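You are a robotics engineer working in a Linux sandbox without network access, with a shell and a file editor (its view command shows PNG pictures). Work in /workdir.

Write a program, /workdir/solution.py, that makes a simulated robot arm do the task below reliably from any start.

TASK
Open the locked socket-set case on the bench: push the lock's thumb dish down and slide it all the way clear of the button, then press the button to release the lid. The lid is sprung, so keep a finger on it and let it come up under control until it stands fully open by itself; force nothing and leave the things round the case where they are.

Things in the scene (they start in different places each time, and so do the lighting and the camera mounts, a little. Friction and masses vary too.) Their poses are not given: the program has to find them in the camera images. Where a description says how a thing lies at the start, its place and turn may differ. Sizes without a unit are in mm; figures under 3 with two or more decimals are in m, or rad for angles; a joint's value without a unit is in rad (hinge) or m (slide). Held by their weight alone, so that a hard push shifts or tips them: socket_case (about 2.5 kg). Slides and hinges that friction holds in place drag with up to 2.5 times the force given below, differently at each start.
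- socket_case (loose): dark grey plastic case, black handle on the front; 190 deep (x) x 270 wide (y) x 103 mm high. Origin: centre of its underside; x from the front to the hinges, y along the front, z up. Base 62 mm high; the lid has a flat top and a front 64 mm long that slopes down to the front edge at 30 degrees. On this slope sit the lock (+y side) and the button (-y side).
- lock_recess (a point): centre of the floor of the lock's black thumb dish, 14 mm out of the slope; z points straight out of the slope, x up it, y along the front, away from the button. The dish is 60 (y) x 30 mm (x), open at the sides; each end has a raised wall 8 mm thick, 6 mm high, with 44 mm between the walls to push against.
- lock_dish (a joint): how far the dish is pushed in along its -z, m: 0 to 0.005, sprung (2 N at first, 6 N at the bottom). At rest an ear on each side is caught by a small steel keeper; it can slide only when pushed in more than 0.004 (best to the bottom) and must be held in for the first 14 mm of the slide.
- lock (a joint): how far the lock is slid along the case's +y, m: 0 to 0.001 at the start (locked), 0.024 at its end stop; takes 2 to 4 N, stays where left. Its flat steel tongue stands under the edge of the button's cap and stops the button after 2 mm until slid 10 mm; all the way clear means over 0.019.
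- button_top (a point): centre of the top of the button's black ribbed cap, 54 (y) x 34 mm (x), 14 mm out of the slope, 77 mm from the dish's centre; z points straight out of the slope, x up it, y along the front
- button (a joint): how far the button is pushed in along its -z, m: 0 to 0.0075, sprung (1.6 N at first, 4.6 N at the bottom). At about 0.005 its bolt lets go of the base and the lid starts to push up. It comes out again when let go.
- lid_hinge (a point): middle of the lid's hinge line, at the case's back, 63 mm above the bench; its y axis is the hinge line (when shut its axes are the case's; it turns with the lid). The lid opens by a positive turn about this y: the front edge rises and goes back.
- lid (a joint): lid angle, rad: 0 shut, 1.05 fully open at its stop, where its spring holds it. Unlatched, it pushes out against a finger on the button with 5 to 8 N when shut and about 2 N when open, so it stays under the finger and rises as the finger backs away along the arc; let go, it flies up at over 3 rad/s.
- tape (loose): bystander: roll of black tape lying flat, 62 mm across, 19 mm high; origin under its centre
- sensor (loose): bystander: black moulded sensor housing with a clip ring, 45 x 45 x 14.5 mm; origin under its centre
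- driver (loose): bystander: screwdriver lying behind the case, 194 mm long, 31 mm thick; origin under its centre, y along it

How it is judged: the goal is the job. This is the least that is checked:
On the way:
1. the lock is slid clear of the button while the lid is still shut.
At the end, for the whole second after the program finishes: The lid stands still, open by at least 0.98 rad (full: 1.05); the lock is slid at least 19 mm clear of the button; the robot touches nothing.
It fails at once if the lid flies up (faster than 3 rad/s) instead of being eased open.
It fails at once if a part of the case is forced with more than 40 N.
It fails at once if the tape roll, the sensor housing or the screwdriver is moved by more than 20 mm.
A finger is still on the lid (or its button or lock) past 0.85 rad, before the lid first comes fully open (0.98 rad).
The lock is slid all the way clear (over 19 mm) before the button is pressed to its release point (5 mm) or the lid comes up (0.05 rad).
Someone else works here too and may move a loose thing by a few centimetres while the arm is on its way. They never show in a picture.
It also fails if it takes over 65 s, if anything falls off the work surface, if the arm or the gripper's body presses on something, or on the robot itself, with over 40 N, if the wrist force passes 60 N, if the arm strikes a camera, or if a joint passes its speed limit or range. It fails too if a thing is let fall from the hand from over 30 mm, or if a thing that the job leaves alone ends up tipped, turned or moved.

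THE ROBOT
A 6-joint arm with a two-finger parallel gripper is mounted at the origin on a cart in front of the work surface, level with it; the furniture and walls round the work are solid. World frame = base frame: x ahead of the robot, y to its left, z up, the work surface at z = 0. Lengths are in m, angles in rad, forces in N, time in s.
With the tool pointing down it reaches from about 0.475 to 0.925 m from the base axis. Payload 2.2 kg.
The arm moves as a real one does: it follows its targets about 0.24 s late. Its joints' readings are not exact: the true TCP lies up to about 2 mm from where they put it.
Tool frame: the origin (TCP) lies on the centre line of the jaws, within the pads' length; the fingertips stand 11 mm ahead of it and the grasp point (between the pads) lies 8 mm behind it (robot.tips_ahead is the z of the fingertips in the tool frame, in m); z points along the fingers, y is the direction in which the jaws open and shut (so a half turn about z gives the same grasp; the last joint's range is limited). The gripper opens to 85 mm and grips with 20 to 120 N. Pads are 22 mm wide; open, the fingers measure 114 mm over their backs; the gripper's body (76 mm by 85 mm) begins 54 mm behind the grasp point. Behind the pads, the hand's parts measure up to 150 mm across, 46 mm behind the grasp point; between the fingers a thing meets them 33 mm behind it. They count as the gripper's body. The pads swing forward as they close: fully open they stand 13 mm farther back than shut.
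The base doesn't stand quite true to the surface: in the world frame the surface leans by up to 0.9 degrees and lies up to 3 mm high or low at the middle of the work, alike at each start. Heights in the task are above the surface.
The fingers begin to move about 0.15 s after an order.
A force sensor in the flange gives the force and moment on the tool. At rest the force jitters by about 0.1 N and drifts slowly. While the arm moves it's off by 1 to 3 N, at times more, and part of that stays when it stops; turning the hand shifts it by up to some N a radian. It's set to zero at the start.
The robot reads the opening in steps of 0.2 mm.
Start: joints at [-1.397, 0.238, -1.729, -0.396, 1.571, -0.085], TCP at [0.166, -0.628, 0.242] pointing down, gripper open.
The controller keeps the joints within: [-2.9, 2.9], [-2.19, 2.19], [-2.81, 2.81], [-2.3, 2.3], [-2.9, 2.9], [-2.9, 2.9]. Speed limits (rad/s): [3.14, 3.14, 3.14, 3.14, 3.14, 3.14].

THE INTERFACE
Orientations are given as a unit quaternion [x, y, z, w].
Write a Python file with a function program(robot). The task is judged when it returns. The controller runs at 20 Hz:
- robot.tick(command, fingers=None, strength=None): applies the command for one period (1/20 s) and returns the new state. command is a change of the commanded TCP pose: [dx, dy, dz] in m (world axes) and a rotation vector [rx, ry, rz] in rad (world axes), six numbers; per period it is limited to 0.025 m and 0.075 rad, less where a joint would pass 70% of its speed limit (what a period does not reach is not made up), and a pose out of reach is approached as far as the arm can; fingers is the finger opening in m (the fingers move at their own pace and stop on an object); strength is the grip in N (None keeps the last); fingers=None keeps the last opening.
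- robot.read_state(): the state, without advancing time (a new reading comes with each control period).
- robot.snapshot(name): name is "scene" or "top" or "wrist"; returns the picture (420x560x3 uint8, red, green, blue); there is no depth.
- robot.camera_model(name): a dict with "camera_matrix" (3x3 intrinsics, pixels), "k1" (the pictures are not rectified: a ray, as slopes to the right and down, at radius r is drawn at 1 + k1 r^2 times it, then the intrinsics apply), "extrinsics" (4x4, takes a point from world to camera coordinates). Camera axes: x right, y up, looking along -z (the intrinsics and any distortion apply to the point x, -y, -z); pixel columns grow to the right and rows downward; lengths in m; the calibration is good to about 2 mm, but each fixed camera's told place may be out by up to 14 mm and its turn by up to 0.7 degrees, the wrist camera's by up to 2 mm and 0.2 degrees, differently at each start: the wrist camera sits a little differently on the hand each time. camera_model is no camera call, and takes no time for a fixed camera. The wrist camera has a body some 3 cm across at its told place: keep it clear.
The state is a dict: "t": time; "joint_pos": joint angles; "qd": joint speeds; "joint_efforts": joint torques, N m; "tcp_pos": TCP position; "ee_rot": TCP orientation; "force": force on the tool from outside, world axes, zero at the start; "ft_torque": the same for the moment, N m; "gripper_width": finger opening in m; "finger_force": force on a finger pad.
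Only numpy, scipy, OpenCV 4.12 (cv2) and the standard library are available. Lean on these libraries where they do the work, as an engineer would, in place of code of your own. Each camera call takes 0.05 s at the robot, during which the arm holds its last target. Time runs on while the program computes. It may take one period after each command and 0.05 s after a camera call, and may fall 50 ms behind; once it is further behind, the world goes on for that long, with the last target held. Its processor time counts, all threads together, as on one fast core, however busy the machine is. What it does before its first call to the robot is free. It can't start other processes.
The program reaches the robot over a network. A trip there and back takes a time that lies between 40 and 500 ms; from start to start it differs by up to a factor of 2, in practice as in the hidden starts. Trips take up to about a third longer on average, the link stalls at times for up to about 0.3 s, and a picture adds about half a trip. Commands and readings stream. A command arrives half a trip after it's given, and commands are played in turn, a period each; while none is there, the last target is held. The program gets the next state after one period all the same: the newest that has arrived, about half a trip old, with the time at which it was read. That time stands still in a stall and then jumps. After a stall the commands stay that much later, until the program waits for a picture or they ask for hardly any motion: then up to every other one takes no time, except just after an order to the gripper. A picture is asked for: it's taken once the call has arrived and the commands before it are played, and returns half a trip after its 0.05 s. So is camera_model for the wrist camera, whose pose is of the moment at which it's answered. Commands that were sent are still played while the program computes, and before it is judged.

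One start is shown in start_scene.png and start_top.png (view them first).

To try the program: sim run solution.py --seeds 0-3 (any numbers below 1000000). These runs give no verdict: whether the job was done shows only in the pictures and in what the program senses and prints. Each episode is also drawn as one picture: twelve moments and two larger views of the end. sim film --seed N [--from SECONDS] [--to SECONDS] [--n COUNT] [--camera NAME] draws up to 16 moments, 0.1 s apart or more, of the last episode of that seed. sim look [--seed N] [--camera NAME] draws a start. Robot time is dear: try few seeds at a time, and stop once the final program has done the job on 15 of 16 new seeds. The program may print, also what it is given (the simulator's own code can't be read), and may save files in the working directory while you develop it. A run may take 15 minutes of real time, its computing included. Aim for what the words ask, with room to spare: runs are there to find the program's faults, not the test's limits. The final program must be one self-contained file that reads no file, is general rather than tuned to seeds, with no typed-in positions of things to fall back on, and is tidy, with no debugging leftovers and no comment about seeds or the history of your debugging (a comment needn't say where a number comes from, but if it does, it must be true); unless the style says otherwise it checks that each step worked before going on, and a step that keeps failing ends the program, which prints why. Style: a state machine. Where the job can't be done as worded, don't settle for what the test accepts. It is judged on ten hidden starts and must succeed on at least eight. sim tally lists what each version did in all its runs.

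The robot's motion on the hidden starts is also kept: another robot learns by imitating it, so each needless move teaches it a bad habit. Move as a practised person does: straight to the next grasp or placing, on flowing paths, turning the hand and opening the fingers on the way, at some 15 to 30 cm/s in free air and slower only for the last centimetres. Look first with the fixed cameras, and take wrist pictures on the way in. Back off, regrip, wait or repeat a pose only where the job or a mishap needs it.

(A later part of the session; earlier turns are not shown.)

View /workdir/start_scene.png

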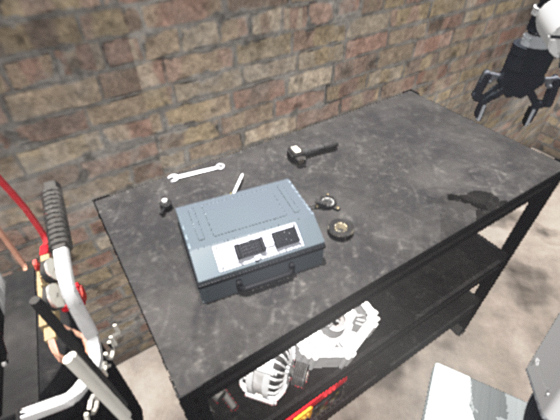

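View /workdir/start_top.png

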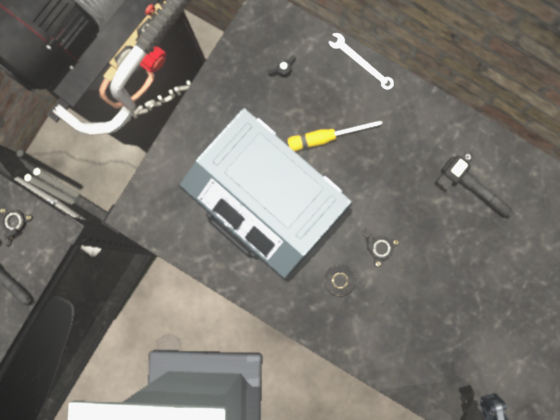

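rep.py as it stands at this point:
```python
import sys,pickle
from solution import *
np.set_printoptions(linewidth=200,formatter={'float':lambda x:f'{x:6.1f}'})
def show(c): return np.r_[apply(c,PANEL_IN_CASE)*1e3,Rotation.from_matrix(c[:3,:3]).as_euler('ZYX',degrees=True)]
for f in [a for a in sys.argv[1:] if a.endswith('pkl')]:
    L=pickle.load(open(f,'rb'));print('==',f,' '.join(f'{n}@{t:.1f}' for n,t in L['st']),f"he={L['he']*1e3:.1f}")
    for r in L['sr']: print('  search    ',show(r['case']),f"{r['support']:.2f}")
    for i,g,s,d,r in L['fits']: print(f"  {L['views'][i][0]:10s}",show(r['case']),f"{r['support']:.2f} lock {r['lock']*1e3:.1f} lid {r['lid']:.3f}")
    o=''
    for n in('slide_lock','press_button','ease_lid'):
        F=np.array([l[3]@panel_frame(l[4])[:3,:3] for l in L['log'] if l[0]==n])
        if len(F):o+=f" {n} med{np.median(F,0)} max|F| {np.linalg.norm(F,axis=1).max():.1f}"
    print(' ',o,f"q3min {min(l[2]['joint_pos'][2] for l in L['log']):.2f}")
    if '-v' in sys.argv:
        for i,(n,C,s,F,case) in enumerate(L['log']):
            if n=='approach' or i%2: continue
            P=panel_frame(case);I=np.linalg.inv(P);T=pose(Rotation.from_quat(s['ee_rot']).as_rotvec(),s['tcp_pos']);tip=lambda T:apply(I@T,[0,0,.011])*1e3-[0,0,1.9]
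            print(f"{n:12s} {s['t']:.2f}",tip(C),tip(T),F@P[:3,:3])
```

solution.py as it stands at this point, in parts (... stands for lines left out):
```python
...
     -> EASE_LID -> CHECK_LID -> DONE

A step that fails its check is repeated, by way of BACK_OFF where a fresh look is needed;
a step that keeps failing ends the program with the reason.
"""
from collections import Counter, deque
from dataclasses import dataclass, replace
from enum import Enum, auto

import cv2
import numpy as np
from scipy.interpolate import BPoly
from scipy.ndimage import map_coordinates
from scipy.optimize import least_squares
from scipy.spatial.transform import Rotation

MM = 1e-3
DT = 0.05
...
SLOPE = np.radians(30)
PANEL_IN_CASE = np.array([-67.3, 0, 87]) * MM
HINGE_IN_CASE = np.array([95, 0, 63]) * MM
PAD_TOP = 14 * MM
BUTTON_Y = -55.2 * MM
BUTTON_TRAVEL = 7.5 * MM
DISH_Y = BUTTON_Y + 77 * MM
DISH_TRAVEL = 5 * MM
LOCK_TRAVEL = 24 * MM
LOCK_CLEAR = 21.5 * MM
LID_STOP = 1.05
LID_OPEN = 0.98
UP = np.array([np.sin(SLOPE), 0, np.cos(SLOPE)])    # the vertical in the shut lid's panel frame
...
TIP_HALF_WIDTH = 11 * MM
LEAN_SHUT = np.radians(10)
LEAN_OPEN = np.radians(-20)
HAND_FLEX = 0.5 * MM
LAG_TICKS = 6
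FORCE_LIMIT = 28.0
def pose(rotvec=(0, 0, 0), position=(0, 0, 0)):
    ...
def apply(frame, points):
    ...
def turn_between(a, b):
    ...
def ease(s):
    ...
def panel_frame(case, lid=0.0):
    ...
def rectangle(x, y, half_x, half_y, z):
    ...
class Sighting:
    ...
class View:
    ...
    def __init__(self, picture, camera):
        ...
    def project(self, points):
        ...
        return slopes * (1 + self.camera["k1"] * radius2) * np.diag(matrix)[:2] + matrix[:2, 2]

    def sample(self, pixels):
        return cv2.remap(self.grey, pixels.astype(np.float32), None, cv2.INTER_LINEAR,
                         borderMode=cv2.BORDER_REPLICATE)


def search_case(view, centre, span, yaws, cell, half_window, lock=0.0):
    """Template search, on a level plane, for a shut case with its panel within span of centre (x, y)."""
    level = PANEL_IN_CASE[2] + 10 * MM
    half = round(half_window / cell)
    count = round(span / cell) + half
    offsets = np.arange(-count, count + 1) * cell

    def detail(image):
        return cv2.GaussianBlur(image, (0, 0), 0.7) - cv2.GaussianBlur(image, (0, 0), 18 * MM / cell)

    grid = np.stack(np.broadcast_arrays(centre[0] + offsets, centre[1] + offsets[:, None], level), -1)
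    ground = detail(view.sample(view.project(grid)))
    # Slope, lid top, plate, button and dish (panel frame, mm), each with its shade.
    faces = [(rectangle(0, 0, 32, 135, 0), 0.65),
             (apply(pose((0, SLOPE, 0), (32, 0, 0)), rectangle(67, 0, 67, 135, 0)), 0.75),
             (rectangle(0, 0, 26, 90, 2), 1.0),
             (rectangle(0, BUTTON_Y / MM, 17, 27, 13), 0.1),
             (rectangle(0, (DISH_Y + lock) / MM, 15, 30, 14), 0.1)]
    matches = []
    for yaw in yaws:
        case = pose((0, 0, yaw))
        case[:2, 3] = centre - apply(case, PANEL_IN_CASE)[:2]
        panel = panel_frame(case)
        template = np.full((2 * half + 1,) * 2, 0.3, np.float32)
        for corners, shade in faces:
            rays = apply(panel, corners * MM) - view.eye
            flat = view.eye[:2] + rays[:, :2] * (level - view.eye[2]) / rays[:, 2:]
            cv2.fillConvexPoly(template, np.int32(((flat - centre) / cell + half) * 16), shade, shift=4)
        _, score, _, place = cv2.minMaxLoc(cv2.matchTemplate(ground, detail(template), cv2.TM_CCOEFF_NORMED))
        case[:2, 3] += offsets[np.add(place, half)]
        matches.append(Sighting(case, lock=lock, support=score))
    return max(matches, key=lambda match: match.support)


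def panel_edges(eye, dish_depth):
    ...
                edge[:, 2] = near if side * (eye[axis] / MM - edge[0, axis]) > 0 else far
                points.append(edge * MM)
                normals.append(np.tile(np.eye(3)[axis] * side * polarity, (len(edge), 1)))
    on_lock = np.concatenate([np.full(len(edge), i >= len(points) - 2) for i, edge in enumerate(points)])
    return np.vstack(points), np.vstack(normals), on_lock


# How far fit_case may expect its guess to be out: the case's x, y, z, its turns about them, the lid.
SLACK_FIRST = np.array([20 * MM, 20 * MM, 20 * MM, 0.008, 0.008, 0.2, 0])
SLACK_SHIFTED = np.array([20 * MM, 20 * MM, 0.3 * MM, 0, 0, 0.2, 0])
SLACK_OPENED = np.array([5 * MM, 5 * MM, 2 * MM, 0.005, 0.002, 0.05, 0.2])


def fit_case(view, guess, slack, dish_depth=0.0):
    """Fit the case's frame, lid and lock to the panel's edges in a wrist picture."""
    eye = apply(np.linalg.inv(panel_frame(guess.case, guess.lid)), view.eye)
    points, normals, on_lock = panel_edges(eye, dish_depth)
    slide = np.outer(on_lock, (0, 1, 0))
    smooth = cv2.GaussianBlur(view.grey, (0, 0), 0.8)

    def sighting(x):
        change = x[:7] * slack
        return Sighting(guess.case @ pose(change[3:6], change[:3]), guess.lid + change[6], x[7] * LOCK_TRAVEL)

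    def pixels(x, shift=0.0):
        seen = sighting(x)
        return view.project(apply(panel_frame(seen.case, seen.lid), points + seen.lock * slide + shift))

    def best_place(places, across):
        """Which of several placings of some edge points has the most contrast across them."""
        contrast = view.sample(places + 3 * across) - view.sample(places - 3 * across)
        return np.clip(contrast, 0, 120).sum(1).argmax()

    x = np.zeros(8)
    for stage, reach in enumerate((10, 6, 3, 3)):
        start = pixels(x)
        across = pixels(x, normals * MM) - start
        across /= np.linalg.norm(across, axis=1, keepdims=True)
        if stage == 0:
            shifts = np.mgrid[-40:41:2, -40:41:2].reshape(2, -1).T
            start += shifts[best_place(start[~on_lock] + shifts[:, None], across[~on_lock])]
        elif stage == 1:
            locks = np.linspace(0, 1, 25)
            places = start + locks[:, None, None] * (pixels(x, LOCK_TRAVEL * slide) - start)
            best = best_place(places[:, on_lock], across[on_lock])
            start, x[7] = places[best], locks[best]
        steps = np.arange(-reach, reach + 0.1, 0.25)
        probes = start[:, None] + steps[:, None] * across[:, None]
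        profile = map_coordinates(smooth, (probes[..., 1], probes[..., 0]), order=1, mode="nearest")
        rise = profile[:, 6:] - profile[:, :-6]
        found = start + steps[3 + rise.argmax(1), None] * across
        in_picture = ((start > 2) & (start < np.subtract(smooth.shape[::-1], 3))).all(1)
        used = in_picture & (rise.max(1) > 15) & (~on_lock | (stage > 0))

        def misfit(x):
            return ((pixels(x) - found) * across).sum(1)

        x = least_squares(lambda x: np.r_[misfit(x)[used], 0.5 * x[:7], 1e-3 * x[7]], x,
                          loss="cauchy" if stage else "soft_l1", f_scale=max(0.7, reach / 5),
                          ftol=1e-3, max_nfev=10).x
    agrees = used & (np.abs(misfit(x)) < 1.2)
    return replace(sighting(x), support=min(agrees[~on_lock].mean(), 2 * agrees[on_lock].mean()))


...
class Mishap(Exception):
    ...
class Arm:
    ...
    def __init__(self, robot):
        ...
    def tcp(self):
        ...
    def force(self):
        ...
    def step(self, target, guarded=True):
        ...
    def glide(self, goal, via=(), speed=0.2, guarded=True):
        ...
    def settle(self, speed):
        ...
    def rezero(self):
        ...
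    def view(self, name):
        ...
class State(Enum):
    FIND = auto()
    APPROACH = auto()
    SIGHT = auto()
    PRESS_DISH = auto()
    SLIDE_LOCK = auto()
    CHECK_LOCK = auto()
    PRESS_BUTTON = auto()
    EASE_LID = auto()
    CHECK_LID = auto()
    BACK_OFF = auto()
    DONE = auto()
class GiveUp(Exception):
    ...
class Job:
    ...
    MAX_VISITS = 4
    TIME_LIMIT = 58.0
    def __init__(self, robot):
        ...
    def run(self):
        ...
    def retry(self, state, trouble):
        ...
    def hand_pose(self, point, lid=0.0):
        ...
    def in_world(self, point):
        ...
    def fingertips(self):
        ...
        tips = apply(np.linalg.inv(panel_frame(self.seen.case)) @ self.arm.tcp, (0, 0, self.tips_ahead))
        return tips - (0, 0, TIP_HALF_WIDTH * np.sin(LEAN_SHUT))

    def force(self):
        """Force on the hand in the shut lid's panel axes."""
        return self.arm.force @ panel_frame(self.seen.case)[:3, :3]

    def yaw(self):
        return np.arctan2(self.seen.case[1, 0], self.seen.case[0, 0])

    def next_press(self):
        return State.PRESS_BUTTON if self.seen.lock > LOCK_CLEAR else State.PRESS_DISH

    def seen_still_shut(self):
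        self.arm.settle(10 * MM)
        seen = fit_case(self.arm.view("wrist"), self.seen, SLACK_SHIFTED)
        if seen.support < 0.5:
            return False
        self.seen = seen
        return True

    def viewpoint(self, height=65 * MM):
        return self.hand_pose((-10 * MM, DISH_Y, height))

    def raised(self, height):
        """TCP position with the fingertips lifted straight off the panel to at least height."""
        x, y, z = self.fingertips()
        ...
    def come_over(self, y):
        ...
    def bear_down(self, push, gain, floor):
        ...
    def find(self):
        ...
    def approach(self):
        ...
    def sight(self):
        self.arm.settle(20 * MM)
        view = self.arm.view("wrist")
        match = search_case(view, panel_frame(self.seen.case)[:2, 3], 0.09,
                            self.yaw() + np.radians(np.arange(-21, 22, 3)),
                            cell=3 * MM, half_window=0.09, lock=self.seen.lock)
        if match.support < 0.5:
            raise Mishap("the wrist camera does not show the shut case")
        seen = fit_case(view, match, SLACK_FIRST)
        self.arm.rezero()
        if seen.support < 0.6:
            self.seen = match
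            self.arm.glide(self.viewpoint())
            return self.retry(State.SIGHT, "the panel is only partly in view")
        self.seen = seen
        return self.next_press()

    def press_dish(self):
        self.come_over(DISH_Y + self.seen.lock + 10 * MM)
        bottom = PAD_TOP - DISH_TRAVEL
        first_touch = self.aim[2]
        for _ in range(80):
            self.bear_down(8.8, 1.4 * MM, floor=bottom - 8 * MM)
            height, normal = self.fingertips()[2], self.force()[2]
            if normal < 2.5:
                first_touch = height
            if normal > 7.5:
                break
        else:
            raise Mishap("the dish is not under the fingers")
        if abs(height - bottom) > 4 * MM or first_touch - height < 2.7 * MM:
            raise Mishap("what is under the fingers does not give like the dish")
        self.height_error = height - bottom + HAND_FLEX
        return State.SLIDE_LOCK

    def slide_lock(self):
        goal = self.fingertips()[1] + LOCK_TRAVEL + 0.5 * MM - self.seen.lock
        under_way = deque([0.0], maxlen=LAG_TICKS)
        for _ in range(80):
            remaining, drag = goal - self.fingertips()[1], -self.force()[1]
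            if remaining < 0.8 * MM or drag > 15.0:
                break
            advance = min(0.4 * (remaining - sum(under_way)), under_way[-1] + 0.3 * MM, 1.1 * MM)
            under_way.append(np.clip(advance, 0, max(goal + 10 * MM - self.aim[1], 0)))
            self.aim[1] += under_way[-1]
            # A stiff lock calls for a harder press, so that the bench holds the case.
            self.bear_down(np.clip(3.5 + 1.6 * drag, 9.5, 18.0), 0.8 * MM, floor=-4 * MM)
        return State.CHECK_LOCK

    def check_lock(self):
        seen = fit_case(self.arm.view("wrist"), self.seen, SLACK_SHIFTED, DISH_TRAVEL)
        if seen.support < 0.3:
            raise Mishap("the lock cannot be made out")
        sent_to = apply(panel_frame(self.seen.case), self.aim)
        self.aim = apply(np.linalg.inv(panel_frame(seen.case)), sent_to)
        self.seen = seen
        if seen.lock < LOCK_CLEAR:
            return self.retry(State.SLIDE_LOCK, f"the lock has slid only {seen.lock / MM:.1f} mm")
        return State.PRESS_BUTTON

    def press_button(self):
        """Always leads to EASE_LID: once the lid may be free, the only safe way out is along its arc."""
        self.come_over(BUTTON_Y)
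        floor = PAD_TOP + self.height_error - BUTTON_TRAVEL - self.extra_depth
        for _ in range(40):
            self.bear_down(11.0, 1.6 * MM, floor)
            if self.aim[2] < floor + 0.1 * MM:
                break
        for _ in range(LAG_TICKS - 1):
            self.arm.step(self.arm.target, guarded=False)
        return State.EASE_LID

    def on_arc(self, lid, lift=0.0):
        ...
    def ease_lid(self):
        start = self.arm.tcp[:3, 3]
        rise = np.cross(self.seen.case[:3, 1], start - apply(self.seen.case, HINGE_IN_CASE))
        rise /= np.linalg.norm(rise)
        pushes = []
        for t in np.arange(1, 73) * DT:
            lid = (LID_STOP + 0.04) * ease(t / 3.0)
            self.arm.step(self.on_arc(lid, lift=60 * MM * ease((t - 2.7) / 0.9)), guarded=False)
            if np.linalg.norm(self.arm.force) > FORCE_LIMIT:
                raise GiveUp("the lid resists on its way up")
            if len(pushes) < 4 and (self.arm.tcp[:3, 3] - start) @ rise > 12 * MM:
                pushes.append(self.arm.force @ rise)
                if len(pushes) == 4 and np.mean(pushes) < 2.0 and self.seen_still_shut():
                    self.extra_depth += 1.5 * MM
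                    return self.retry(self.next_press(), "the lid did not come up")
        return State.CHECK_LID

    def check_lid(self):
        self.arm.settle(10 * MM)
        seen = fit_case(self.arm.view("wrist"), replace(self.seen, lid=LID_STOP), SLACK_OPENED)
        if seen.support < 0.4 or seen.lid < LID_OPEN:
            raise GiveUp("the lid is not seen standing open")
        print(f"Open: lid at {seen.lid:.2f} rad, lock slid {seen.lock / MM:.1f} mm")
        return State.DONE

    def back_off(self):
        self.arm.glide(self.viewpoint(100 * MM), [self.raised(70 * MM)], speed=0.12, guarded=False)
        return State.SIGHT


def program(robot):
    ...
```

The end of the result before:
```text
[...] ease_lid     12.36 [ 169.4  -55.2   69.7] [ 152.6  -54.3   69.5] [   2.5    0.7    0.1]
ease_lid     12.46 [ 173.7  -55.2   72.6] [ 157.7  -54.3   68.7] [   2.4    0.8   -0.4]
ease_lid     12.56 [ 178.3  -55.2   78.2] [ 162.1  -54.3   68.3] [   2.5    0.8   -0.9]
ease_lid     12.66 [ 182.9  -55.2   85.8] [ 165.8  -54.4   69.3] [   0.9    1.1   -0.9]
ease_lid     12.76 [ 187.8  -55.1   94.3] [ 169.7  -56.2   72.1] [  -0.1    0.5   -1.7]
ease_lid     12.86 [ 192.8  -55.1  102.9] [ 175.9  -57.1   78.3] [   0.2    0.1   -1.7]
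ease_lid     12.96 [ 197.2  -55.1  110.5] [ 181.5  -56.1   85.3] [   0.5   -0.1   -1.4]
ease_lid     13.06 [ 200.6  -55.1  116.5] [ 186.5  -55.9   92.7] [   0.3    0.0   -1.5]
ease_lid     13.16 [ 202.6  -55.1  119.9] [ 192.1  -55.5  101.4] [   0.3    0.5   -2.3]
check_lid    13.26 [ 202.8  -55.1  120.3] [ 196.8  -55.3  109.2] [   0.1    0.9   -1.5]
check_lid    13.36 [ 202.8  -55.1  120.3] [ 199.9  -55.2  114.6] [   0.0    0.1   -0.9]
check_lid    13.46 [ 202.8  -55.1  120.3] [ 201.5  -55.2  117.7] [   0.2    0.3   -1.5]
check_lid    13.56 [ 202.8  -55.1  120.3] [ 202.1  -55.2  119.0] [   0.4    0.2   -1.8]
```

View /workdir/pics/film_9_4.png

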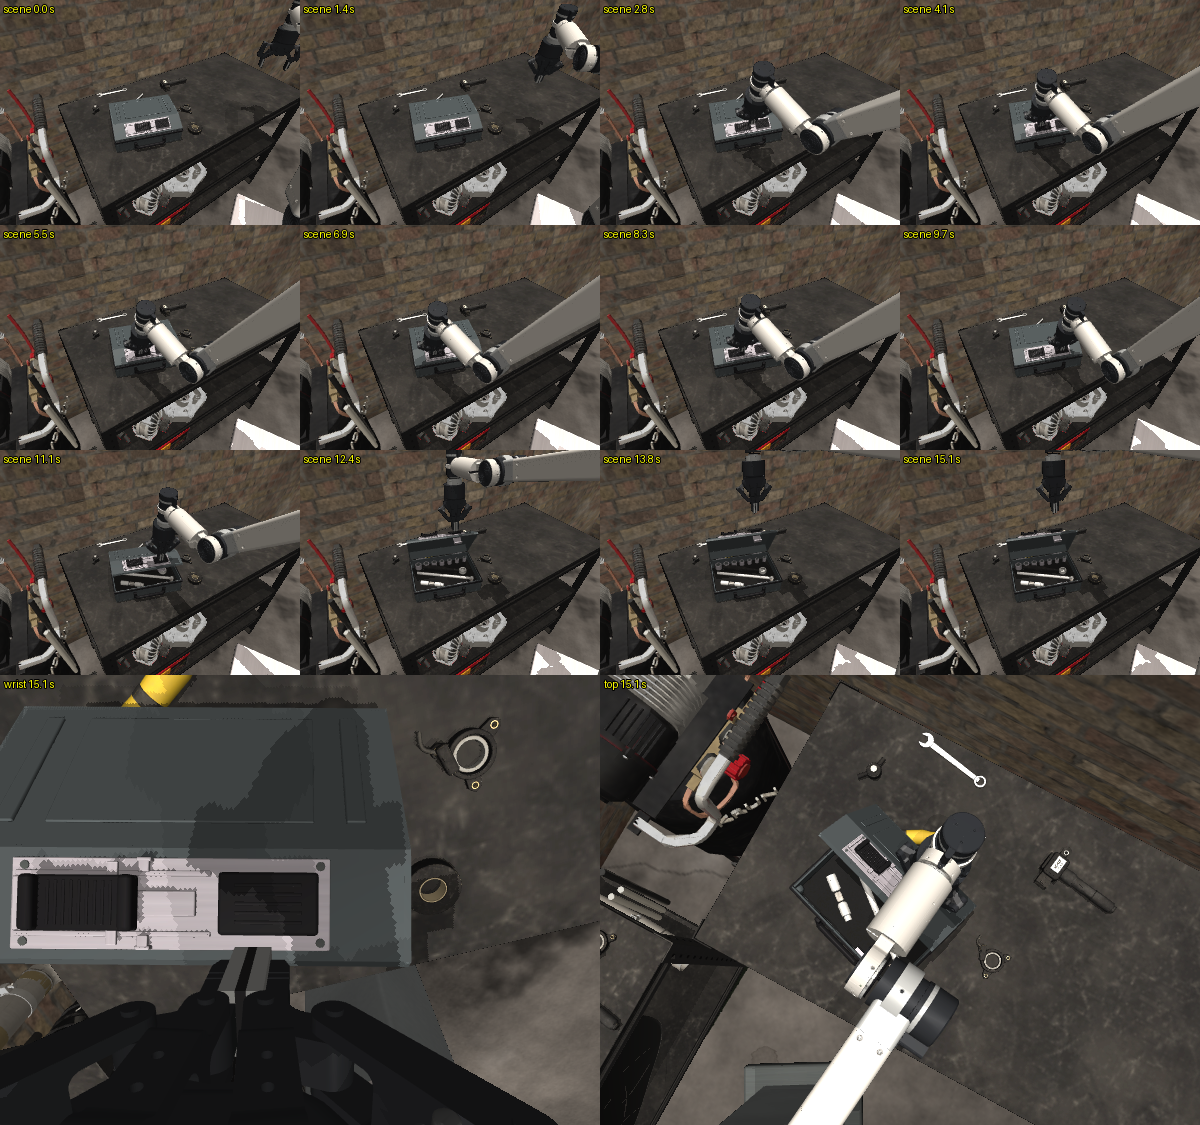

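```bash
cd /workdir; python3 - <<'E'
s=open('solution.py').read()
def r(a,b):
    global s
    assert a in s,a
    s=s.replace(a,b)
def rep(a,b,c):
    global s
    i=s.index(a);j=s.index(b,i);s=s[:i]+c+s[j:]
r("LOCK_TRAVEL + 0.5 * MM - self.seen.lock","LOCK_TRAVEL - 0.8 * MM - self.seen.lock")
rep("    def yaw(self)","    def next_press","")
rep("    def seen_still_shut","    def viewpoint",'''    def search_nearby(self, view):
        """Search a wrist picture for the shut case round about its last known place."""
        yaw = np.arctan2(self.seen.case[1, 0], self.seen.case[0, 0])
        return search_case(view, panel_frame(self.seen.case)[:2, 3], 0.09, yaw + np.radians(np.arange(-21, 22, 3)),
                           cell=3 * MM, half_window=0.09, lock=self.seen.lock)

    def seen_shut(self, view):
        """Whether a wrist picture shows the panel still down. If so, the case's place is updated."""
        seen = fit_case(view, self.search_nearby(view), SLACK_FIRST)
        risen = panel_frame(seen.case)[2, 3] - panel_frame(self.seen.case)[2, 3]
        if seen.support < 0.5 or abs(risen) > 5 * MM:
            return False
        self.seen = seen
        return True

''')
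rep("        match = search_case(view, panel_frame","        if match.support","        match = self.search_nearby(view)\n")
r('''                if len(pushes) == 4 and np.mean(pushes) < 2.0 and self.seen_still_shut():
                    self.extra_depth += 1.5 * MM
                    return self.retry(self.next_press(), "the lid did not come up")
''','''                if len(pushes) == 4 and np.mean(pushes) < 2.0:
                    self.arm.settle(10 * MM)
                    if self.seen_shut(self.arm.view("wrist")):
                        self.extra_depth += 1.5 * MM
                        return self.retry(self.next_press(), "the lid did not come up")
''')
rep("        seen = fit_case(self.arm.view(\"wrist\"), replace(self.seen, lid=LID_STOP)","    def back_off",'''        view = self.arm.view("wrist")
        seen = fit_case(view, replace(self.seen, lid=LID_STOP), SLACK_OPENED)
        if seen.support > 0.4 and seen.lid > LID_OPEN:
            print(f"Open: lid at {seen.lid:.2f} rad, lock slid {seen.lock / MM:.1f} mm")
            return State.DONE
        if self.seen_shut(view):
            self.extra_depth += 1.5 * MM
            return self.retry(State.APPROACH, "the lid has stayed shut")
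        raise GiveUp("the lid is seen neither fully open nor shut")

''')
r('''        self.come_over(BUTTON_Y)
''','''        self.come_over(BUTTON_Y)
''')
open('solution.py','w').write(s)
E
cat > inj1.py <<'E'

# fault injection: case believed 28 mm off after the first sight; first button press too shallow; then a false "no push"
_s=Job.sight;_n=[0]
def sight(self):
    r=_s(self);_n[0]+=1
    if _n[0]==1: self.seen.case=self.seen.case@pose(position=OFF);self.extra_depth=-.005
    return r
Job.sight=sight
_b=Job.press_button;_m=[0]
def pb(self):
    _m[0]+=1
    if _m[0]==2:self.extra_depth=0
    r=_b(self)
    if _m[0]==2:self.arm.force_zero=self.arm.force_zero+[0,0,7]
    return r
Job.press_button=pb
E
rm logs/*; (cat solution.py; echo "OFF=(0,.02,0)"; cat inj1.py wrap.py) > dev.py; sim run dev.py --seeds 19; (cat solution.py; echo "OFF=(.025,-.015,0)"; cat inj1.py wrap.py) > dev.py; sim run dev.py --seeds 6;  python3 rep.py logs/*.pkl
```

```text
seed 19: ran (28.08 s, 0.07 s of it while the program computed)
  peaks (forces smoothed over 0.04 s; joint_speed as a share of its limit): {'wrist_N': 15.99, 'joint_speed': 0.54}
  printed:
    the lock has slid only 17.0 mm; going to SLIDE_LOCK
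    the lid did not come up; going to PRESS_BUTTON
    the lid has stayed shut; going to APPROACH
    Open: lid at 1.05 rad, lock slid 23.7 mm
    logs/000_2142_8620.pkl
seed 19 drawn, picture: /workdir/pics/film_10_19.png
1 run
seed 6: ran (22.18 s, 0.17 s of it while the program computed)
  peaks (forces smoothed over 0.04 s; joint_speed as a share of its limit): {'wrist_N': 17.1, 'joint_speed': 0.27}
  printed:
    PRESS_DISH: what is under the fingers does not give like the dish; going to BACK_OFF
    the lid did not come up; going to PRESS_BUTTON
    Open: lid at 1.02 rad, lock slid 23.0 mm
    logs/001_2163_1921.pkl
seed 6 drawn, picture: /workdir/pics/film_11_6.png
1 run
== logs/000_2142_8620.pkl find@0.0 approach@0.1 sight@3.2 press_dish@3.9 slide_lock@5.5 check_lock@6.9 slide_lock@7.2 check_lock@8.1 press_button@8.3 ease_lid@10.1 press_button@11.9 ease_lid@13.4 check_lid@17.9 approach@18.7 sight@19.8 press_button@20.7 ease_lid@22.4 check_lid@26.0 he=3.4
  search     [ 479.2 -106.1   87.0  -36.9    0.0    0.0] 0.62
  search     [ 473.2 -121.1   87.0  -36.9    0.0    0.0] 0.82
  search     [ 474.3 -116.2   87.0  -36.9    0.0    0.0] 0.62
  search     [ 477.4 -115.9   87.0  -36.7    0.0    0.0] 0.59
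  search     [ 480.4 -115.9   87.0  -36.7    0.0    0.0] 0.55
  search     [ 474.0 -115.0   87.0  -37.8    0.0    0.0] 0.81
  sight      [ 471.1 -120.5   89.3  -35.5   -0.1    0.1] 0.99 lock 0.4 lid 0.000
  check_lock [ 474.5 -114.8   89.1  -35.7   -0.1    0.1] 0.32 lock 17.0 lid 0.000
  check_lock [ 474.3 -116.2   88.2  -36.9   -0.1    0.1] 0.48 lock 23.4 lid 0.000
  ease_lid   [ 474.4 -115.9   91.7  -36.7    2.9    1.9] 0.52 lock 22.4 lid 0.000
  ease_lid   [ 475.0 -116.5   90.1  -37.4    1.7    1.1] 0.47 lock 23.3 lid 0.000
  check_lid  [ 520.1 -117.8  108.9  -42.1    3.3    7.4] 0.14 lock 1.4 lid 0.922
  check_lid  [ 477.0 -118.0   90.8  -37.8    2.0    0.7] 0.81 lock 23.3 lid 0.000
  sight      [ 473.1 -116.6   88.0  -37.1    0.1    0.3] 0.98 lock 23.3 lid 0.000
  check_lid  [ 477.1 -114.2   88.1  -37.6    0.1    0.6] 0.86 lock 23.7 lid 1.047
   slide_lock med[   3.0   -2.8    9.5] max|F| 13.8 press_button med[   0.0    0.1   -0.1] max|F| 15.5 ease_lid med[  -0.9   -0.1   -0.6] max|F| 8.5 q3min -2.62
== logs/001_2163_1921.pkl find@0.0 approach@0.1 sight@2.8 press_dish@3.5 back_off@4.6 sight@5.4 press_dish@6.2 slide_lock@8.4 check_lock@10.0 press_button@10.3 ease_lid@11.9 press_button@13.9 ease_lid@15.5 check_lid@20.1 he=-3.2
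  search     [ 480.1 -181.3   87.0  -34.6    0.0    0.0] 0.66
  search     [ 480.1 -175.3   87.0  -34.6    0.0    0.0] 0.86
  search     [ 480.2 -177.0   87.0  -34.2    0.0    0.0] 0.78
  search     [ 484.9 -171.5   87.0  -34.5    0.0    0.0] 0.71
  search     [ 500.1 -169.0   87.0  -31.4    0.0    0.0] 0.50
  sight      [ 479.9 -174.5   90.2  -34.2    0.1    0.3] 0.99 lock -0.3 lid 0.000
  sight      [ 480.5 -175.5   90.6  -34.6    0.2    0.3] 0.99 lock -0.4 lid 0.000
  check_lock [ 481.9 -174.5   90.3  -34.5    0.2    0.3] 0.59 lock 22.7 lid 0.000
  ease_lid   [ 482.1 -175.0   94.4  -34.4    2.8    2.5] 0.50 lock 21.9 lid 0.000
  ease_lid   [ 490.3 -183.1   79.6  -35.2    4.0   -1.6] 0.36 lock 18.9 lid 0.000
  check_lid  [ 487.0 -168.4   97.6  -35.7    2.8    2.4] 0.78 lock 23.0 lid 1.018
   slide_lock med[   1.7   -3.7   11.6] max|F| 17.4 press_button med[   0.6   -0.1    1.0] max|F| 10.3 ease_lid med[  -1.4   -0.0   -1.6] max|F| 5.7 q3min -2.55
```

```bash
cd /workdir; cat > t4.py <<'E'
from solution import *
import pickle,glob
np.set_printoptions(linewidth=200,formatter={'float':lambda x:f'{x:6.1f}'})
def show(c): return np.r_[apply(c,PANEL_IN_CASE)*1e3,Rotation.from_matrix(c[:3,:3]).as_euler('ZYX',degrees=True)]
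o=[]
for f in sorted(glob.glob('logs/*.pkl')):
    L=pickle.load(open(f,'rb'));ref=[r for i,g,s,d,r in L['fits'] if L['views'][i][0]=='check_lock'][-1]
    for i,g,s,d,r in L['fits']:
        n,p,c=L['views'][i]
        if n in('ease_lid','check_lock') or (n=='check_lid' and r['lid']==0):
            v=View(p,c);I=p.copy();P=panel_frame(r['case'],r['lid']);pts,_,l=panel_edges(apply(np.linalg.inv(P),v.eye),d);pts[l,1]+=r['lock']
            for a in v.project(apply(P,pts)): cv2.circle(I,tuple(np.int32(a+.5)),1,(255,0,0),-1)
            o.append(I)
            if n!='check_lock':
                G=ref['case'].copy();G[:2,3]=g['case'][:2,3];s=fit_case(v,Sighting(G),SLACK_SHIFTED);print(n,show(s.case),s.support,s.lock)
while len(o)%3:o.append(o[0]*0)
cv2.imwrite('m.png',np.vstack([np.hstack(o[i:i+3]) for i in range(0,len(o),3)])[...,::-1])
E
python3 t4.py
```

View /workdir/m.png

```text
ease_lid [ 475.1 -116.6   88.5  -37.2   -0.1    0.1] 0.49107142857142855 0.02417454140077354
ease_lid [ 475.0 -116.6   88.3  -37.0   -0.1    0.1] 0.4375 0.024431389003104282
check_lid [ 478.9 -119.6   94.0  -37.3   -0.1    0.1] 0.8035714285714286 0.022937229493841912
ease_lid [ 482.2 -175.3   90.3  -34.4    0.2    0.3] 0.4732142857142857 0.02417177280286575
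ease_lid [ 492.0 -183.5   90.1  -33.9    0.2    0.3] 0.3125 0.014388305936545652
```

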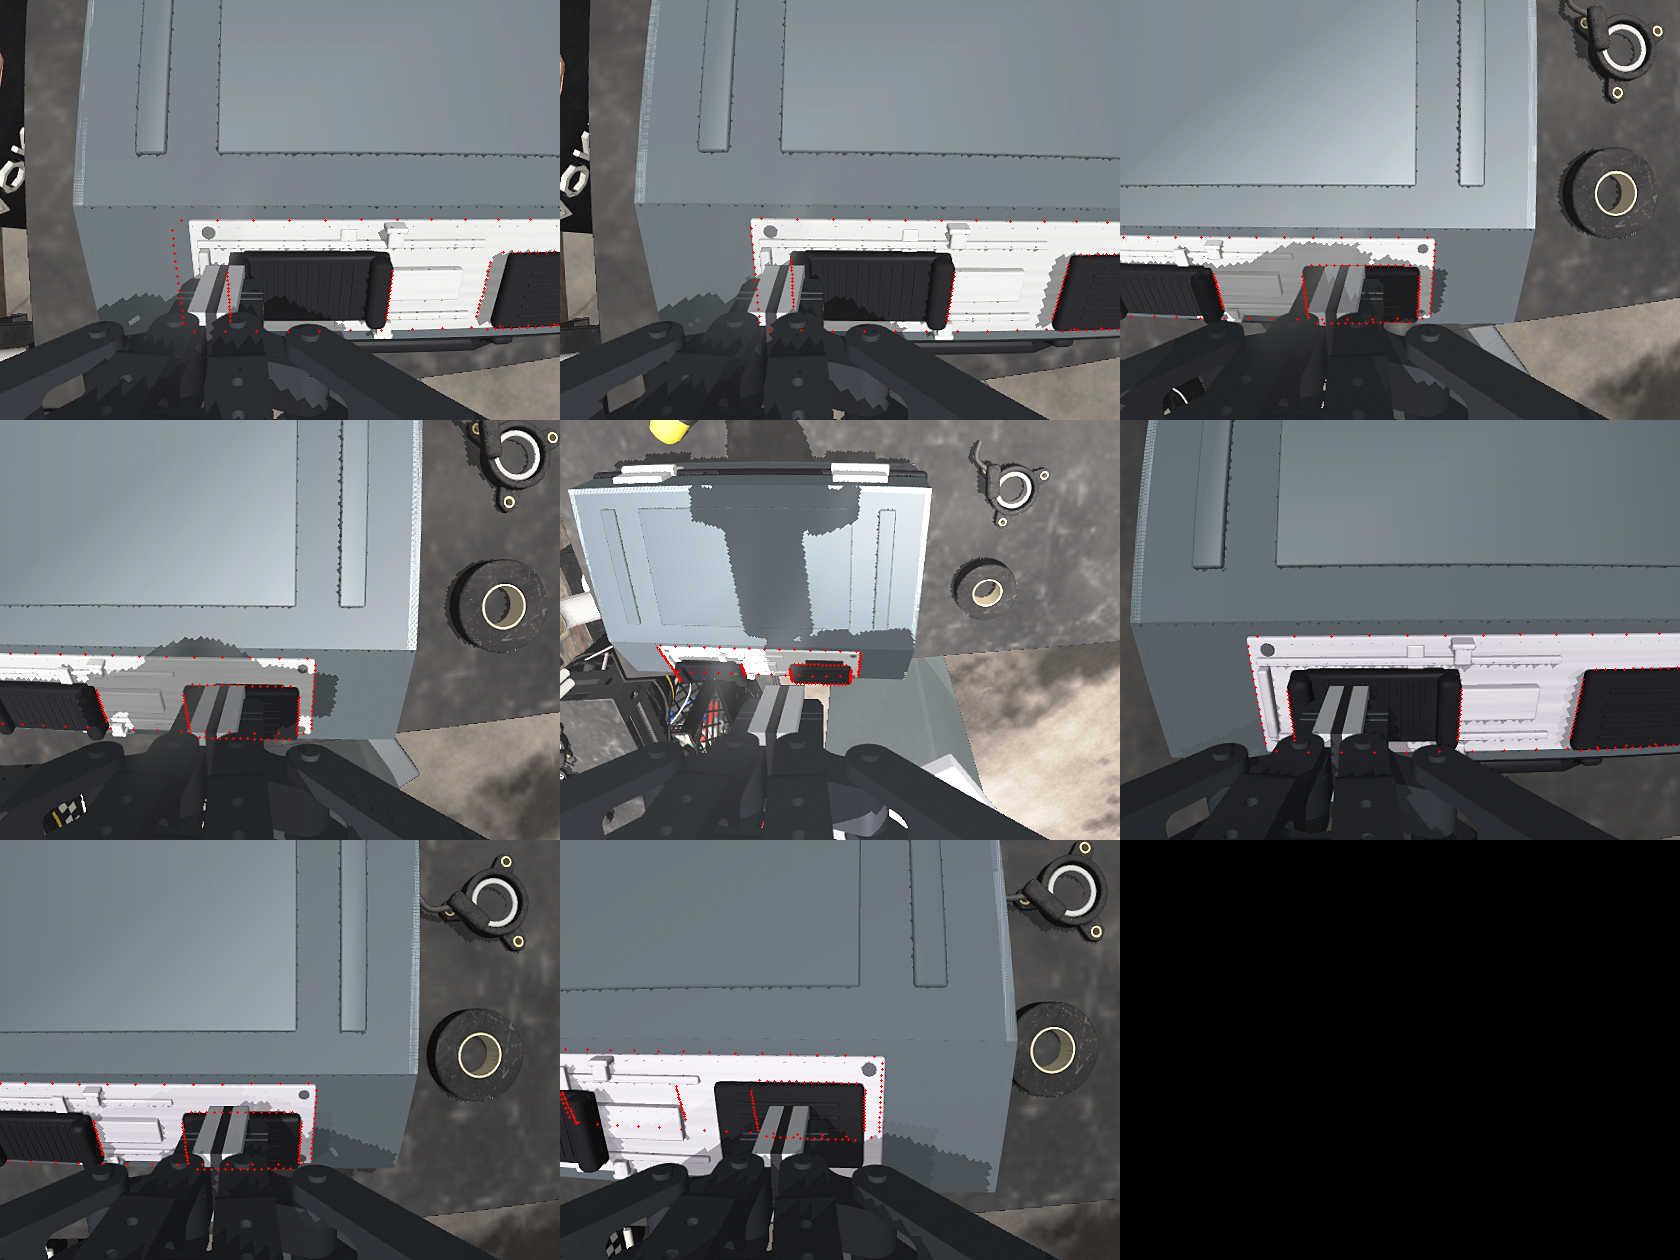

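```bash
cd /workdir; python3 - <<'E'
s=open('solution.py').read()
def r(a,b):
    global s
    assert a in s,a
    s=s.replace(a,b)
def rep(a,b,c):
    global s
    i=s.index(a);j=s.index(b,i);s=s[:i]+c+s[j:]
r("[20 * MM, 20 * MM, 0.3 * MM, 0, 0, 0.2, 0]","[20 * MM, 20 * MM, 0, 0, 0, 0.2, 0]")
r('''

def fit_case(''','''
# The part of a wrist picture, in pixels, that the shut hand leaves free.
FREE_VIEW = np.int32([(3, 3), (556, 3), (556, 416), (325, 314), (274, 314), (272, 278), (250, 258),
                      (196, 258), (174, 280), (160, 314), (95, 314), (3, 365)])


def fit_case(''')
r('''        in_picture = ((start > 2) & (start < np.subtract(smooth.shape[::-1], 3))).all(1)
        used = in_picture & (rise''','''        visible = np.array([cv2.pointPolygonTest(FREE_VIEW, point, False) > 0 for point in start.tolist()])
        used = visible & (rise''')
r('''    return replace(sighting(x), support=min(agrees[~on_lock].mean(), 2 * agrees[on_lock].mean()))
''','''    panel_support = agrees[~on_lock].sum() / max(visible[~on_lock].sum(), 50)
    return replace(sighting(x), support=min(panel_support, agrees[on_lock].sum() / 10))
''')
r('''        seen = fit_case(view, self.search_nearby(view), SLACK_FIRST)
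        risen = panel_frame(seen.case)[2, 3] - panel_frame(self.seen.case)[2, 3]
        if seen.support < 0.5 or abs(risen) > 5 * MM:
            return False
        self.seen = seen
        return True
''','''        seen = self.sight_again(view)
        if seen.support > GOOD_SUPPORT:
            self.seen = seen
        return seen.support > GOOD_SUPPORT
''')
rep("    def seen_shut","    def viewpoint",'''    def seen_shut(self, view, dish_depth=0.0):
        """Whether a wrist picture shows the shut case, shifted or not. If so, the sighting is updated."""
        seen = fit_case(view, self.seen, SLACK_SHIFTED, dish_depth)
        if seen.support < GOOD_SUPPORT:
            shift = self.search_nearby(view).case @ np.linalg.inv(pose((0, 0, self.yaw()), self.seen.case[:3, 3]))
            shift[2, 3] = 0
            seen = fit_case(view, replace(self.seen, case=shift @ self.seen.case), SLACK_SHIFTED, dish_depth)
        if seen.support < GOOD_SUPPORT:
            return False
        self.seen = seen
        return True

''')
rep("    def search_nearby","    def seen_shut",'''    def yaw(self):
        return np.arctan2(self.seen.case[1, 0], self.seen.case[0, 0])

    def search_nearby(self, view):
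        """Search a wrist picture for the shut case round about its last known place."""
        yaws = self.yaw() + np.radians(np.arange(-21, 22, 3))
        return search_case(view, panel_frame(self.seen.case)[:2, 3], 0.09, yaws,
                           cell=3 * MM, half_window=0.09, lock=self.seen.lock)

''')
rep("    def check_lock","    def press_button",'''    def check_lock(self):
        sent_to = apply(panel_frame(self.seen.case), self.aim)
        if not self.seen_shut(self.arm.view("wrist"), DISH_TRAVEL):
            raise Mishap("the lock cannot be made out")
        self.aim = apply(np.linalg.inv(panel_frame(self.seen.case)), sent_to)
        if self.seen.lock < LOCK_CLEAR:
            return self.retry(State.SLIDE_LOCK, f"the lock has slid only {self.seen.lock / MM:.1f} mm")
        return State.PRESS_BUTTON

''')
r("if seen.support < 0.6:","if seen.support < GOOD_SUPPORT:")
r("seen.support > 0.4 and","seen.support > 0.5 and")
r("# How far fit_case","GOOD_SUPPORT = 0.68\n\n# How far fit_case")
r("if abs(height - bottom) > 4 * MM or","if not -6.5 * MM < height - bottom < 2.5 * MM or")
open('solution.py','w').write(s)
E
cat > t5.py <<'E'
from solution import *
import pickle,glob,time
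np.set_printoptions(linewidth=200,formatter={'float':lambda x:f'{x:6.1f}'})
def show(c): return np.r_[apply(c,PANEL_IN_CASE)*1e3,Rotation.from_matrix(c[:3,:3]).as_euler('ZYX',degrees=True)]
for f in sorted(glob.glob('logs/*.pkl')):
    L=pickle.load(open(f,'rb'));J=Job.__new__(Job)
    for i,g,s,d,r in L['fits']:
        n,p,c=L['views'][i];v=View(p,c)
        if n=='sight': ref=fit_case(v,Sighting(**g),s);print(n,show(ref.case),ref.support,ref.lock);continue
        if g['lid']>0: q=fit_case(v,replace(ref,lid=1.05),s);print(' open?',show(q.case),round(q.support,2),q.lid)
        for off in [(0,0,0),(.02,-.025,0)]:
            J.seen=replace(ref,case=ref.case@pose((0,0,off[0]*4),off));t=time.process_time();ok=J.seen_shut(v,d)
            print(' ',n,ok,show(J.seen.case),round(J.seen.support,2),round(J.seen.lock*1e3,1),'raw',round(fit_case(v,ref,SLACK_SHIFTED,d).support,2),round(time.process_time()-t,2))
E
python3 t5.py
```

```text
sight [ 471.1 -120.5   89.3  -35.5   -0.1    0.1] 0.9910714285714286 0.00039620681854291386
  check_lock True [ 471.0 -119.7   89.3  -35.7   -0.1    0.1] 0.88 23.1 raw 0.88 0.3
  check_lock False [ 469.9 -157.0   89.3  -31.0   -0.1    0.1] 0.99 0.4 raw 0.88 0.42
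  check_lock True [ 474.7 -115.8   89.3  -36.8   -0.1    0.1] 0.84 23.1 raw 0.84 0.23
  check_lock False [ 469.9 -157.0   89.3  -31.0   -0.1    0.1] 0.99 0.4 raw 0.84 0.46
  ease_lid True [ 475.0 -116.5   89.3  -37.0   -0.1    0.1] 0.9 23.9 raw 0.9 0.23
  ease_lid True [ 475.0 -116.5   89.3  -37.0   -0.1    0.1] 0.9 23.9 raw 0.9 0.43
  ease_lid True [ 475.2 -116.7   89.3  -37.1   -0.1    0.1] 0.76 23.9 raw 0.76 0.24
  ease_lid True [ 475.1 -116.8   89.2  -37.1   -0.1    0.1] 0.71 24.0 raw 0.76 0.45
 open? [ 503.9 -136.0   95.5  -37.1   -0.1    0.1] 0.36 0.9444296883032188
  check_lid False [ 471.1 -120.5   89.3  -35.5   -0.1    0.1] 0.99 0.4 raw 0.63 0.41
  check_lid False [ 469.9 -157.0   89.3  -31.0   -0.1    0.1] 0.99 0.4 raw 0.63 0.38
  check_lid False [ 471.1 -120.5   89.3  -35.5   -0.1    0.1] 0.99 0.4 raw 0.63 0.4
  check_lid False [ 469.9 -157.0   89.3  -31.0   -0.1    0.1] 0.99 0.4 raw 0.63 0.39
sight [ 473.1 -116.6   88.0  -37.1    0.1    0.3] 0.9821428571428571 0.023276301965952605
 open? [ 477.2 -114.1   88.1  -37.6    0.1    0.6] 1.0 1.046959601544597
  check_lid False [ 473.1 -116.6   88.0  -37.1    0.1    0.3] 0.98 23.3 raw 0.24 0.38
  check_lid False [ 470.9 -153.1   87.8  -32.6    0.1    0.3] 0.98 23.3 raw 0.24 0.44
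sight [ 479.9 -174.5   90.2  -34.2    0.1    0.3] 0.9910714285714286 -0.00029324842830703586
sight [ 480.5 -175.5   90.6  -34.6    0.2    0.3] 0.9910714285714286 -0.000399776383846422
  check_lock True [ 481.9 -174.5   90.7  -34.5    0.2    0.3] 0.95 22.7 raw 0.95 0.23
  check_lock False [ 479.9 -211.9   90.4  -30.0    0.1    0.3] 0.99 -0.4 raw 0.95 0.51
  ease_lid True [ 482.4 -175.2   90.6  -34.4    0.2    0.3] 0.68 23.8 raw 0.68 0.21
  ease_lid False [ 479.9 -211.9   90.4  -30.0    0.1    0.3] 0.99 -0.4 raw 0.68 0.44
  ease_lid False [ 480.5 -175.5   90.6  -34.6    0.2    0.3] 0.99 -0.4 raw 0.45 0.41
  ease_lid False [ 479.9 -211.9   90.4  -30.0    0.1    0.3] 0.99 -0.4 raw 0.45 0.44
 open? [ 486.3 -167.7   90.3  -35.8    0.2    2.4] 0.92 1.062573003257704
  check_lid False [ 480.5 -175.5   90.6  -34.6    0.2    0.3] 0.99 -0.4 raw 0.2 0.44
  check_lid False [ 479.9 -211.9   90.4  -30.0    0.1    0.3] 0.99 -0.4 raw 0.2 0.46
```

```bash
cd /workdir; python3 - <<'E'
s=open('solution.py').read()
def r(a,b):
    global s
    assert a in s,a
    s=s.replace(a,b)
def rep(a,b,c):
    global s
    i=s.index(a);j=s.index(b,i);s=s[:i]+c+s[j:]
r("from enum import Enum, auto\n","from enum import Enum, auto\nfrom itertools import product\n")
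r("half_window, lock=0.0):","half_window, locks=(0.0,)):")
r('''    # Slope, lid top, plate, button and dish (panel frame, mm), each with its shade.''','''    # Slope, lid top, plate and button (panel frame, mm), each with its shade.''')
r('''17, 27, 13), 0.1),
             (rectangle(0, (DISH_Y + lock) / MM, 15, 30, 14), 0.1)]''','''17, 27, 13), 0.1)]''')
r("    for yaw in yaws:\n","    for yaw, lock in product(yaws, locks):\n")
r("        for corners, shade in faces:","        dish = rectangle(0, (DISH_Y + lock) / MM, 15, 30, 14)\n        for corners, shade in [*faces, (dish, 0.1)]:")
r("half_window=0.09, lock=self.seen.lock)","half_window=0.09, locks=(0.0, LOCK_TRAVEL))")
rep("GOOD_SUPPORT = ","# The part of a wrist",'''GOOD_SUPPORT = 0.6

# How far fit_case may expect its guess to be out: the case's x, y, z and yaw, and the lid.
SLACK_FIRST = np.array([20 * MM, 20 * MM, 20 * MM, 0.2, 0])
SLACK_SHIFTED = np.array([20 * MM, 20 * MM, 0, 0.2, 0])
SLACK_OPENED = np.array([5 * MM, 5 * MM, 2 * MM, 0.05, 0.2])

''')
r('''        change = x[:7] * slack
        return Sighting(guess.case @ pose(change[3:6], change[:3]), guess.lid + change[6], x[7] * LOCK_TRAVEL)''','''        *move, yaw, lid = x[:-1] * slack
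        return Sighting(guess.case @ pose((0, 0, yaw), move), guess.lid + lid, x[-1] * LOCK_TRAVEL)''')
r("x = np.zeros(8)","x = np.zeros(len(slack) + 1)")
r("start, x[7] =","start, x[-1] =")
r("0.5 * x[:7], 1e-3 * x[7]]","0.5 * x[:-1], 1e-3 * x[-1]]")
r("seen.support > 0.5 and","seen.support > GOOD_SUPPORT and")
rep("            shift = self.search_nearby","        if seen.support < GOOD_SUPPORT:\n            return False",'''            match = self.search_nearby(view)
            match.case[2, 3] = self.seen.case[2, 3]
            seen = fit_case(view, match, SLACK_SHIFTED, dish_depth)
''')
rep("    def yaw(self)","    def seen_shut",'''    def search_nearby(self, view):
        """Search a wrist picture for the shut case round about its last known place."""
        yaws = np.arctan2(self.seen.case[1, 0], self.seen.case[0, 0]) + np.radians(np.arange(-21, 22, 3))
        return search_case(view, panel_frame(self.seen.case)[:2, 3], 0.09, yaws,
                           cell=3 * MM, half_window=0.09, locks=(0.0, LOCK_TRAVEL))

''')
open('solution.py','w').write(s)
E
sed -i 's/ref=fit_case(v,Sighting(\*\*g),s)/ref=fit_case(v,Sighting(**g),SLACK_FIRST)/; s/lid=1.05),s)/lid=1.05),SLACK_OPENED)/' t5.py; OMP_NUM_THREADS=1 OPENBLAS_NUM_THREADS=1 python3 t5.py
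cat > t6.py <<'E'
from solution import *
import pickle
np.set_printoptions(linewidth=200,formatter={'float':lambda x:f'{x:6.1f}'})
def show(c): return np.r_[apply(c,PANEL_IN_CASE)*1e3,Rotation.from_matrix(c[:3,:3]).as_euler('ZYX',degrees=True)]
D=pickle.load(open('d/ex1.pkl','rb'));J=Job.__new__(Job);rng=np.random.default_rng(0)
for im,cam,_,_ in D['pics']:
  for k in range(3):
    J.seen=Sighting(D['T']@pose((0,0,rng.uniform(-.2,.2)),(*rng.uniform(-.045,.045,2),0)));v=View(im,cam);m=J.search_nearby(v);f=fit_case(v,m,SLACK_FIRST);print(round(m.support,2),show(f.case),round(f.support,2),round(f.lock*1e3,1))
E
python3 t6.py
```

```text
sight [ 471.2 -120.5   89.3  -35.6    0.0    0.0] 0.9910714285714286 0.00032775716068721036
  check_lock True [ 471.0 -119.7   89.3  -35.7    0.0    0.0] 0.86 23.1 raw 0.86 0.2
  check_lock True [ 471.0 -119.7   89.3  -35.7    0.0    0.0] 0.86 23.1 raw 0.86 0.41
  check_lock True [ 474.7 -115.8   89.3  -36.8    0.0    0.0] 0.84 23.1 raw 0.84 0.2
  check_lock True [ 474.7 -115.8   89.3  -36.8    0.0    0.0] 0.84 23.1 raw 0.84 0.4
  ease_lid True [ 475.0 -116.5   89.3  -37.0    0.0    0.0] 0.9 23.9 raw 0.9 0.22
  ease_lid True [ 475.0 -116.5   89.3  -37.0    0.0    0.0] 0.9 23.8 raw 0.9 0.43
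  ease_lid True [ 475.1 -116.7   89.3  -37.1    0.0    0.0] 0.76 23.9 raw 0.76 0.19
  ease_lid True [ 475.1 -116.7   89.3  -37.1    0.0    0.0] 0.76 23.9 raw 0.76 0.4
 open? [ 489.9 -126.0   91.3  -37.0    0.0    0.0] 0.3 1.062309502066949
  check_lid True [ 476.9 -117.8   89.3  -37.7    0.0    0.0] 0.64 24.2 raw 0.64 0.22
  check_lid True [ 476.9 -117.9   89.3  -37.8    0.0    0.0] 0.64 24.1 raw 0.64 0.23
  check_lid True [ 476.9 -117.8   89.3  -37.7    0.0    0.0] 0.64 24.2 raw 0.64 0.22
  check_lid True [ 476.9 -117.9   89.3  -37.8    0.0    0.0] 0.64 24.1 raw 0.64 0.21
sight [ 473.2 -116.6   88.1  -37.2    0.0    0.0] 0.9821428571428571 0.02314532727793421
 open? [ 475.8 -115.8   87.4  -37.3    0.0    0.0] 1.0 1.0469448980537013
  check_lid False [ 473.2 -116.6   88.1  -37.2    0.0    0.0] 0.98 23.1 raw 0.25 0.41
  check_lid False [ 471.0 -153.0   88.1  -32.6    0.0    0.0] 0.98 23.1 raw 0.25 0.41
sight [ 480.0 -174.4   90.3  -34.2    0.0    0.0] 0.9910714285714286 -0.0004618831385804232
sight [ 480.6 -175.4   90.8  -34.6    0.0    0.0] 0.9910714285714286 -0.0005341499444108423
  check_lock True [ 482.0 -174.4   90.8  -34.5    0.0    0.0] 0.95 22.6 raw 0.95 0.2
  check_lock True [ 482.0 -174.4   90.8  -34.5    0.0    0.0] 0.95 22.6 raw 0.95 0.45
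  ease_lid False [ 480.6 -175.4   90.8  -34.6    0.0    0.0] 0.99 -0.5 raw 0.56 0.4
  ease_lid False [ 479.9 -211.9   90.8  -30.0    0.0    0.0] 0.99 -0.5 raw 0.56 0.44
  ease_lid False [ 480.6 -175.4   90.8  -34.6    0.0    0.0] 0.99 -0.5 raw 0.44 0.42
  ease_lid False [ 479.9 -211.9   90.8  -30.0    0.0    0.0] 0.99 -0.5 raw 0.44 0.44
 open? [ 481.6 -174.3   88.2  -34.6    0.0    0.0] 0.86 1.0600333937339679
  check_lid False [ 480.6 -175.4   90.8  -34.6    0.0    0.0] 0.99 -0.5 raw 0.2 0.39
  check_lid False [ 479.9 -211.9   90.8  -30.0    0.0    0.0] 0.99 -0.5 raw 0.2 0.42
0.85 [ 509.4 -164.4   89.4  -44.7    0.0    0.0] 0.94 0.1
0.76 [ 509.4 -164.4   89.3  -44.7    0.0    0.0] 0.94 0.1
0.78 [ 509.4 -164.4   89.4  -44.7    0.0    0.0] 0.94 0.0
0.72 [ 508.5 -164.5   89.3  -44.6    0.0    0.0] 0.92 0.2
0.86 [ 508.5 -164.5   89.3  -44.6    0.0    0.0] 0.93 0.2
0.73 [ 508.5 -164.5   89.4  -44.6    0.0    0.0] 0.92 0.2
0.83 [ 508.0 -164.0   89.5  -44.6    0.0    0.0] 1.0 0.1
0.76 [ 508.0 -164.0   89.5  -44.6    0.0    0.0] 1.0 0.1
0.82 [ 508.0 -163.9   89.5  -44.6    0.0    0.0] 1.0 0.1
0.65 [ 507.7 -164.1   89.6  -44.6    0.0    0.0] 1.0 0.4
0.73 [ 507.7 -164.1   89.6  -44.6    0.0    0.0] 1.0 0.4
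0.68 [ 507.7 -164.1   89.6  -44.6    0.0    0.0] 1.0 0.4
0.72 [ 507.6 -164.0   89.3  -44.6    0.0    0.0] 0.99 0.1
0.82 [ 507.6 -164.0   89.3  -44.6    0.0    0.0] 0.99 0.2
0.89 [ 507.6 -164.0   89.3  -44.6    0.0    0.0] 0.99 0.2
```

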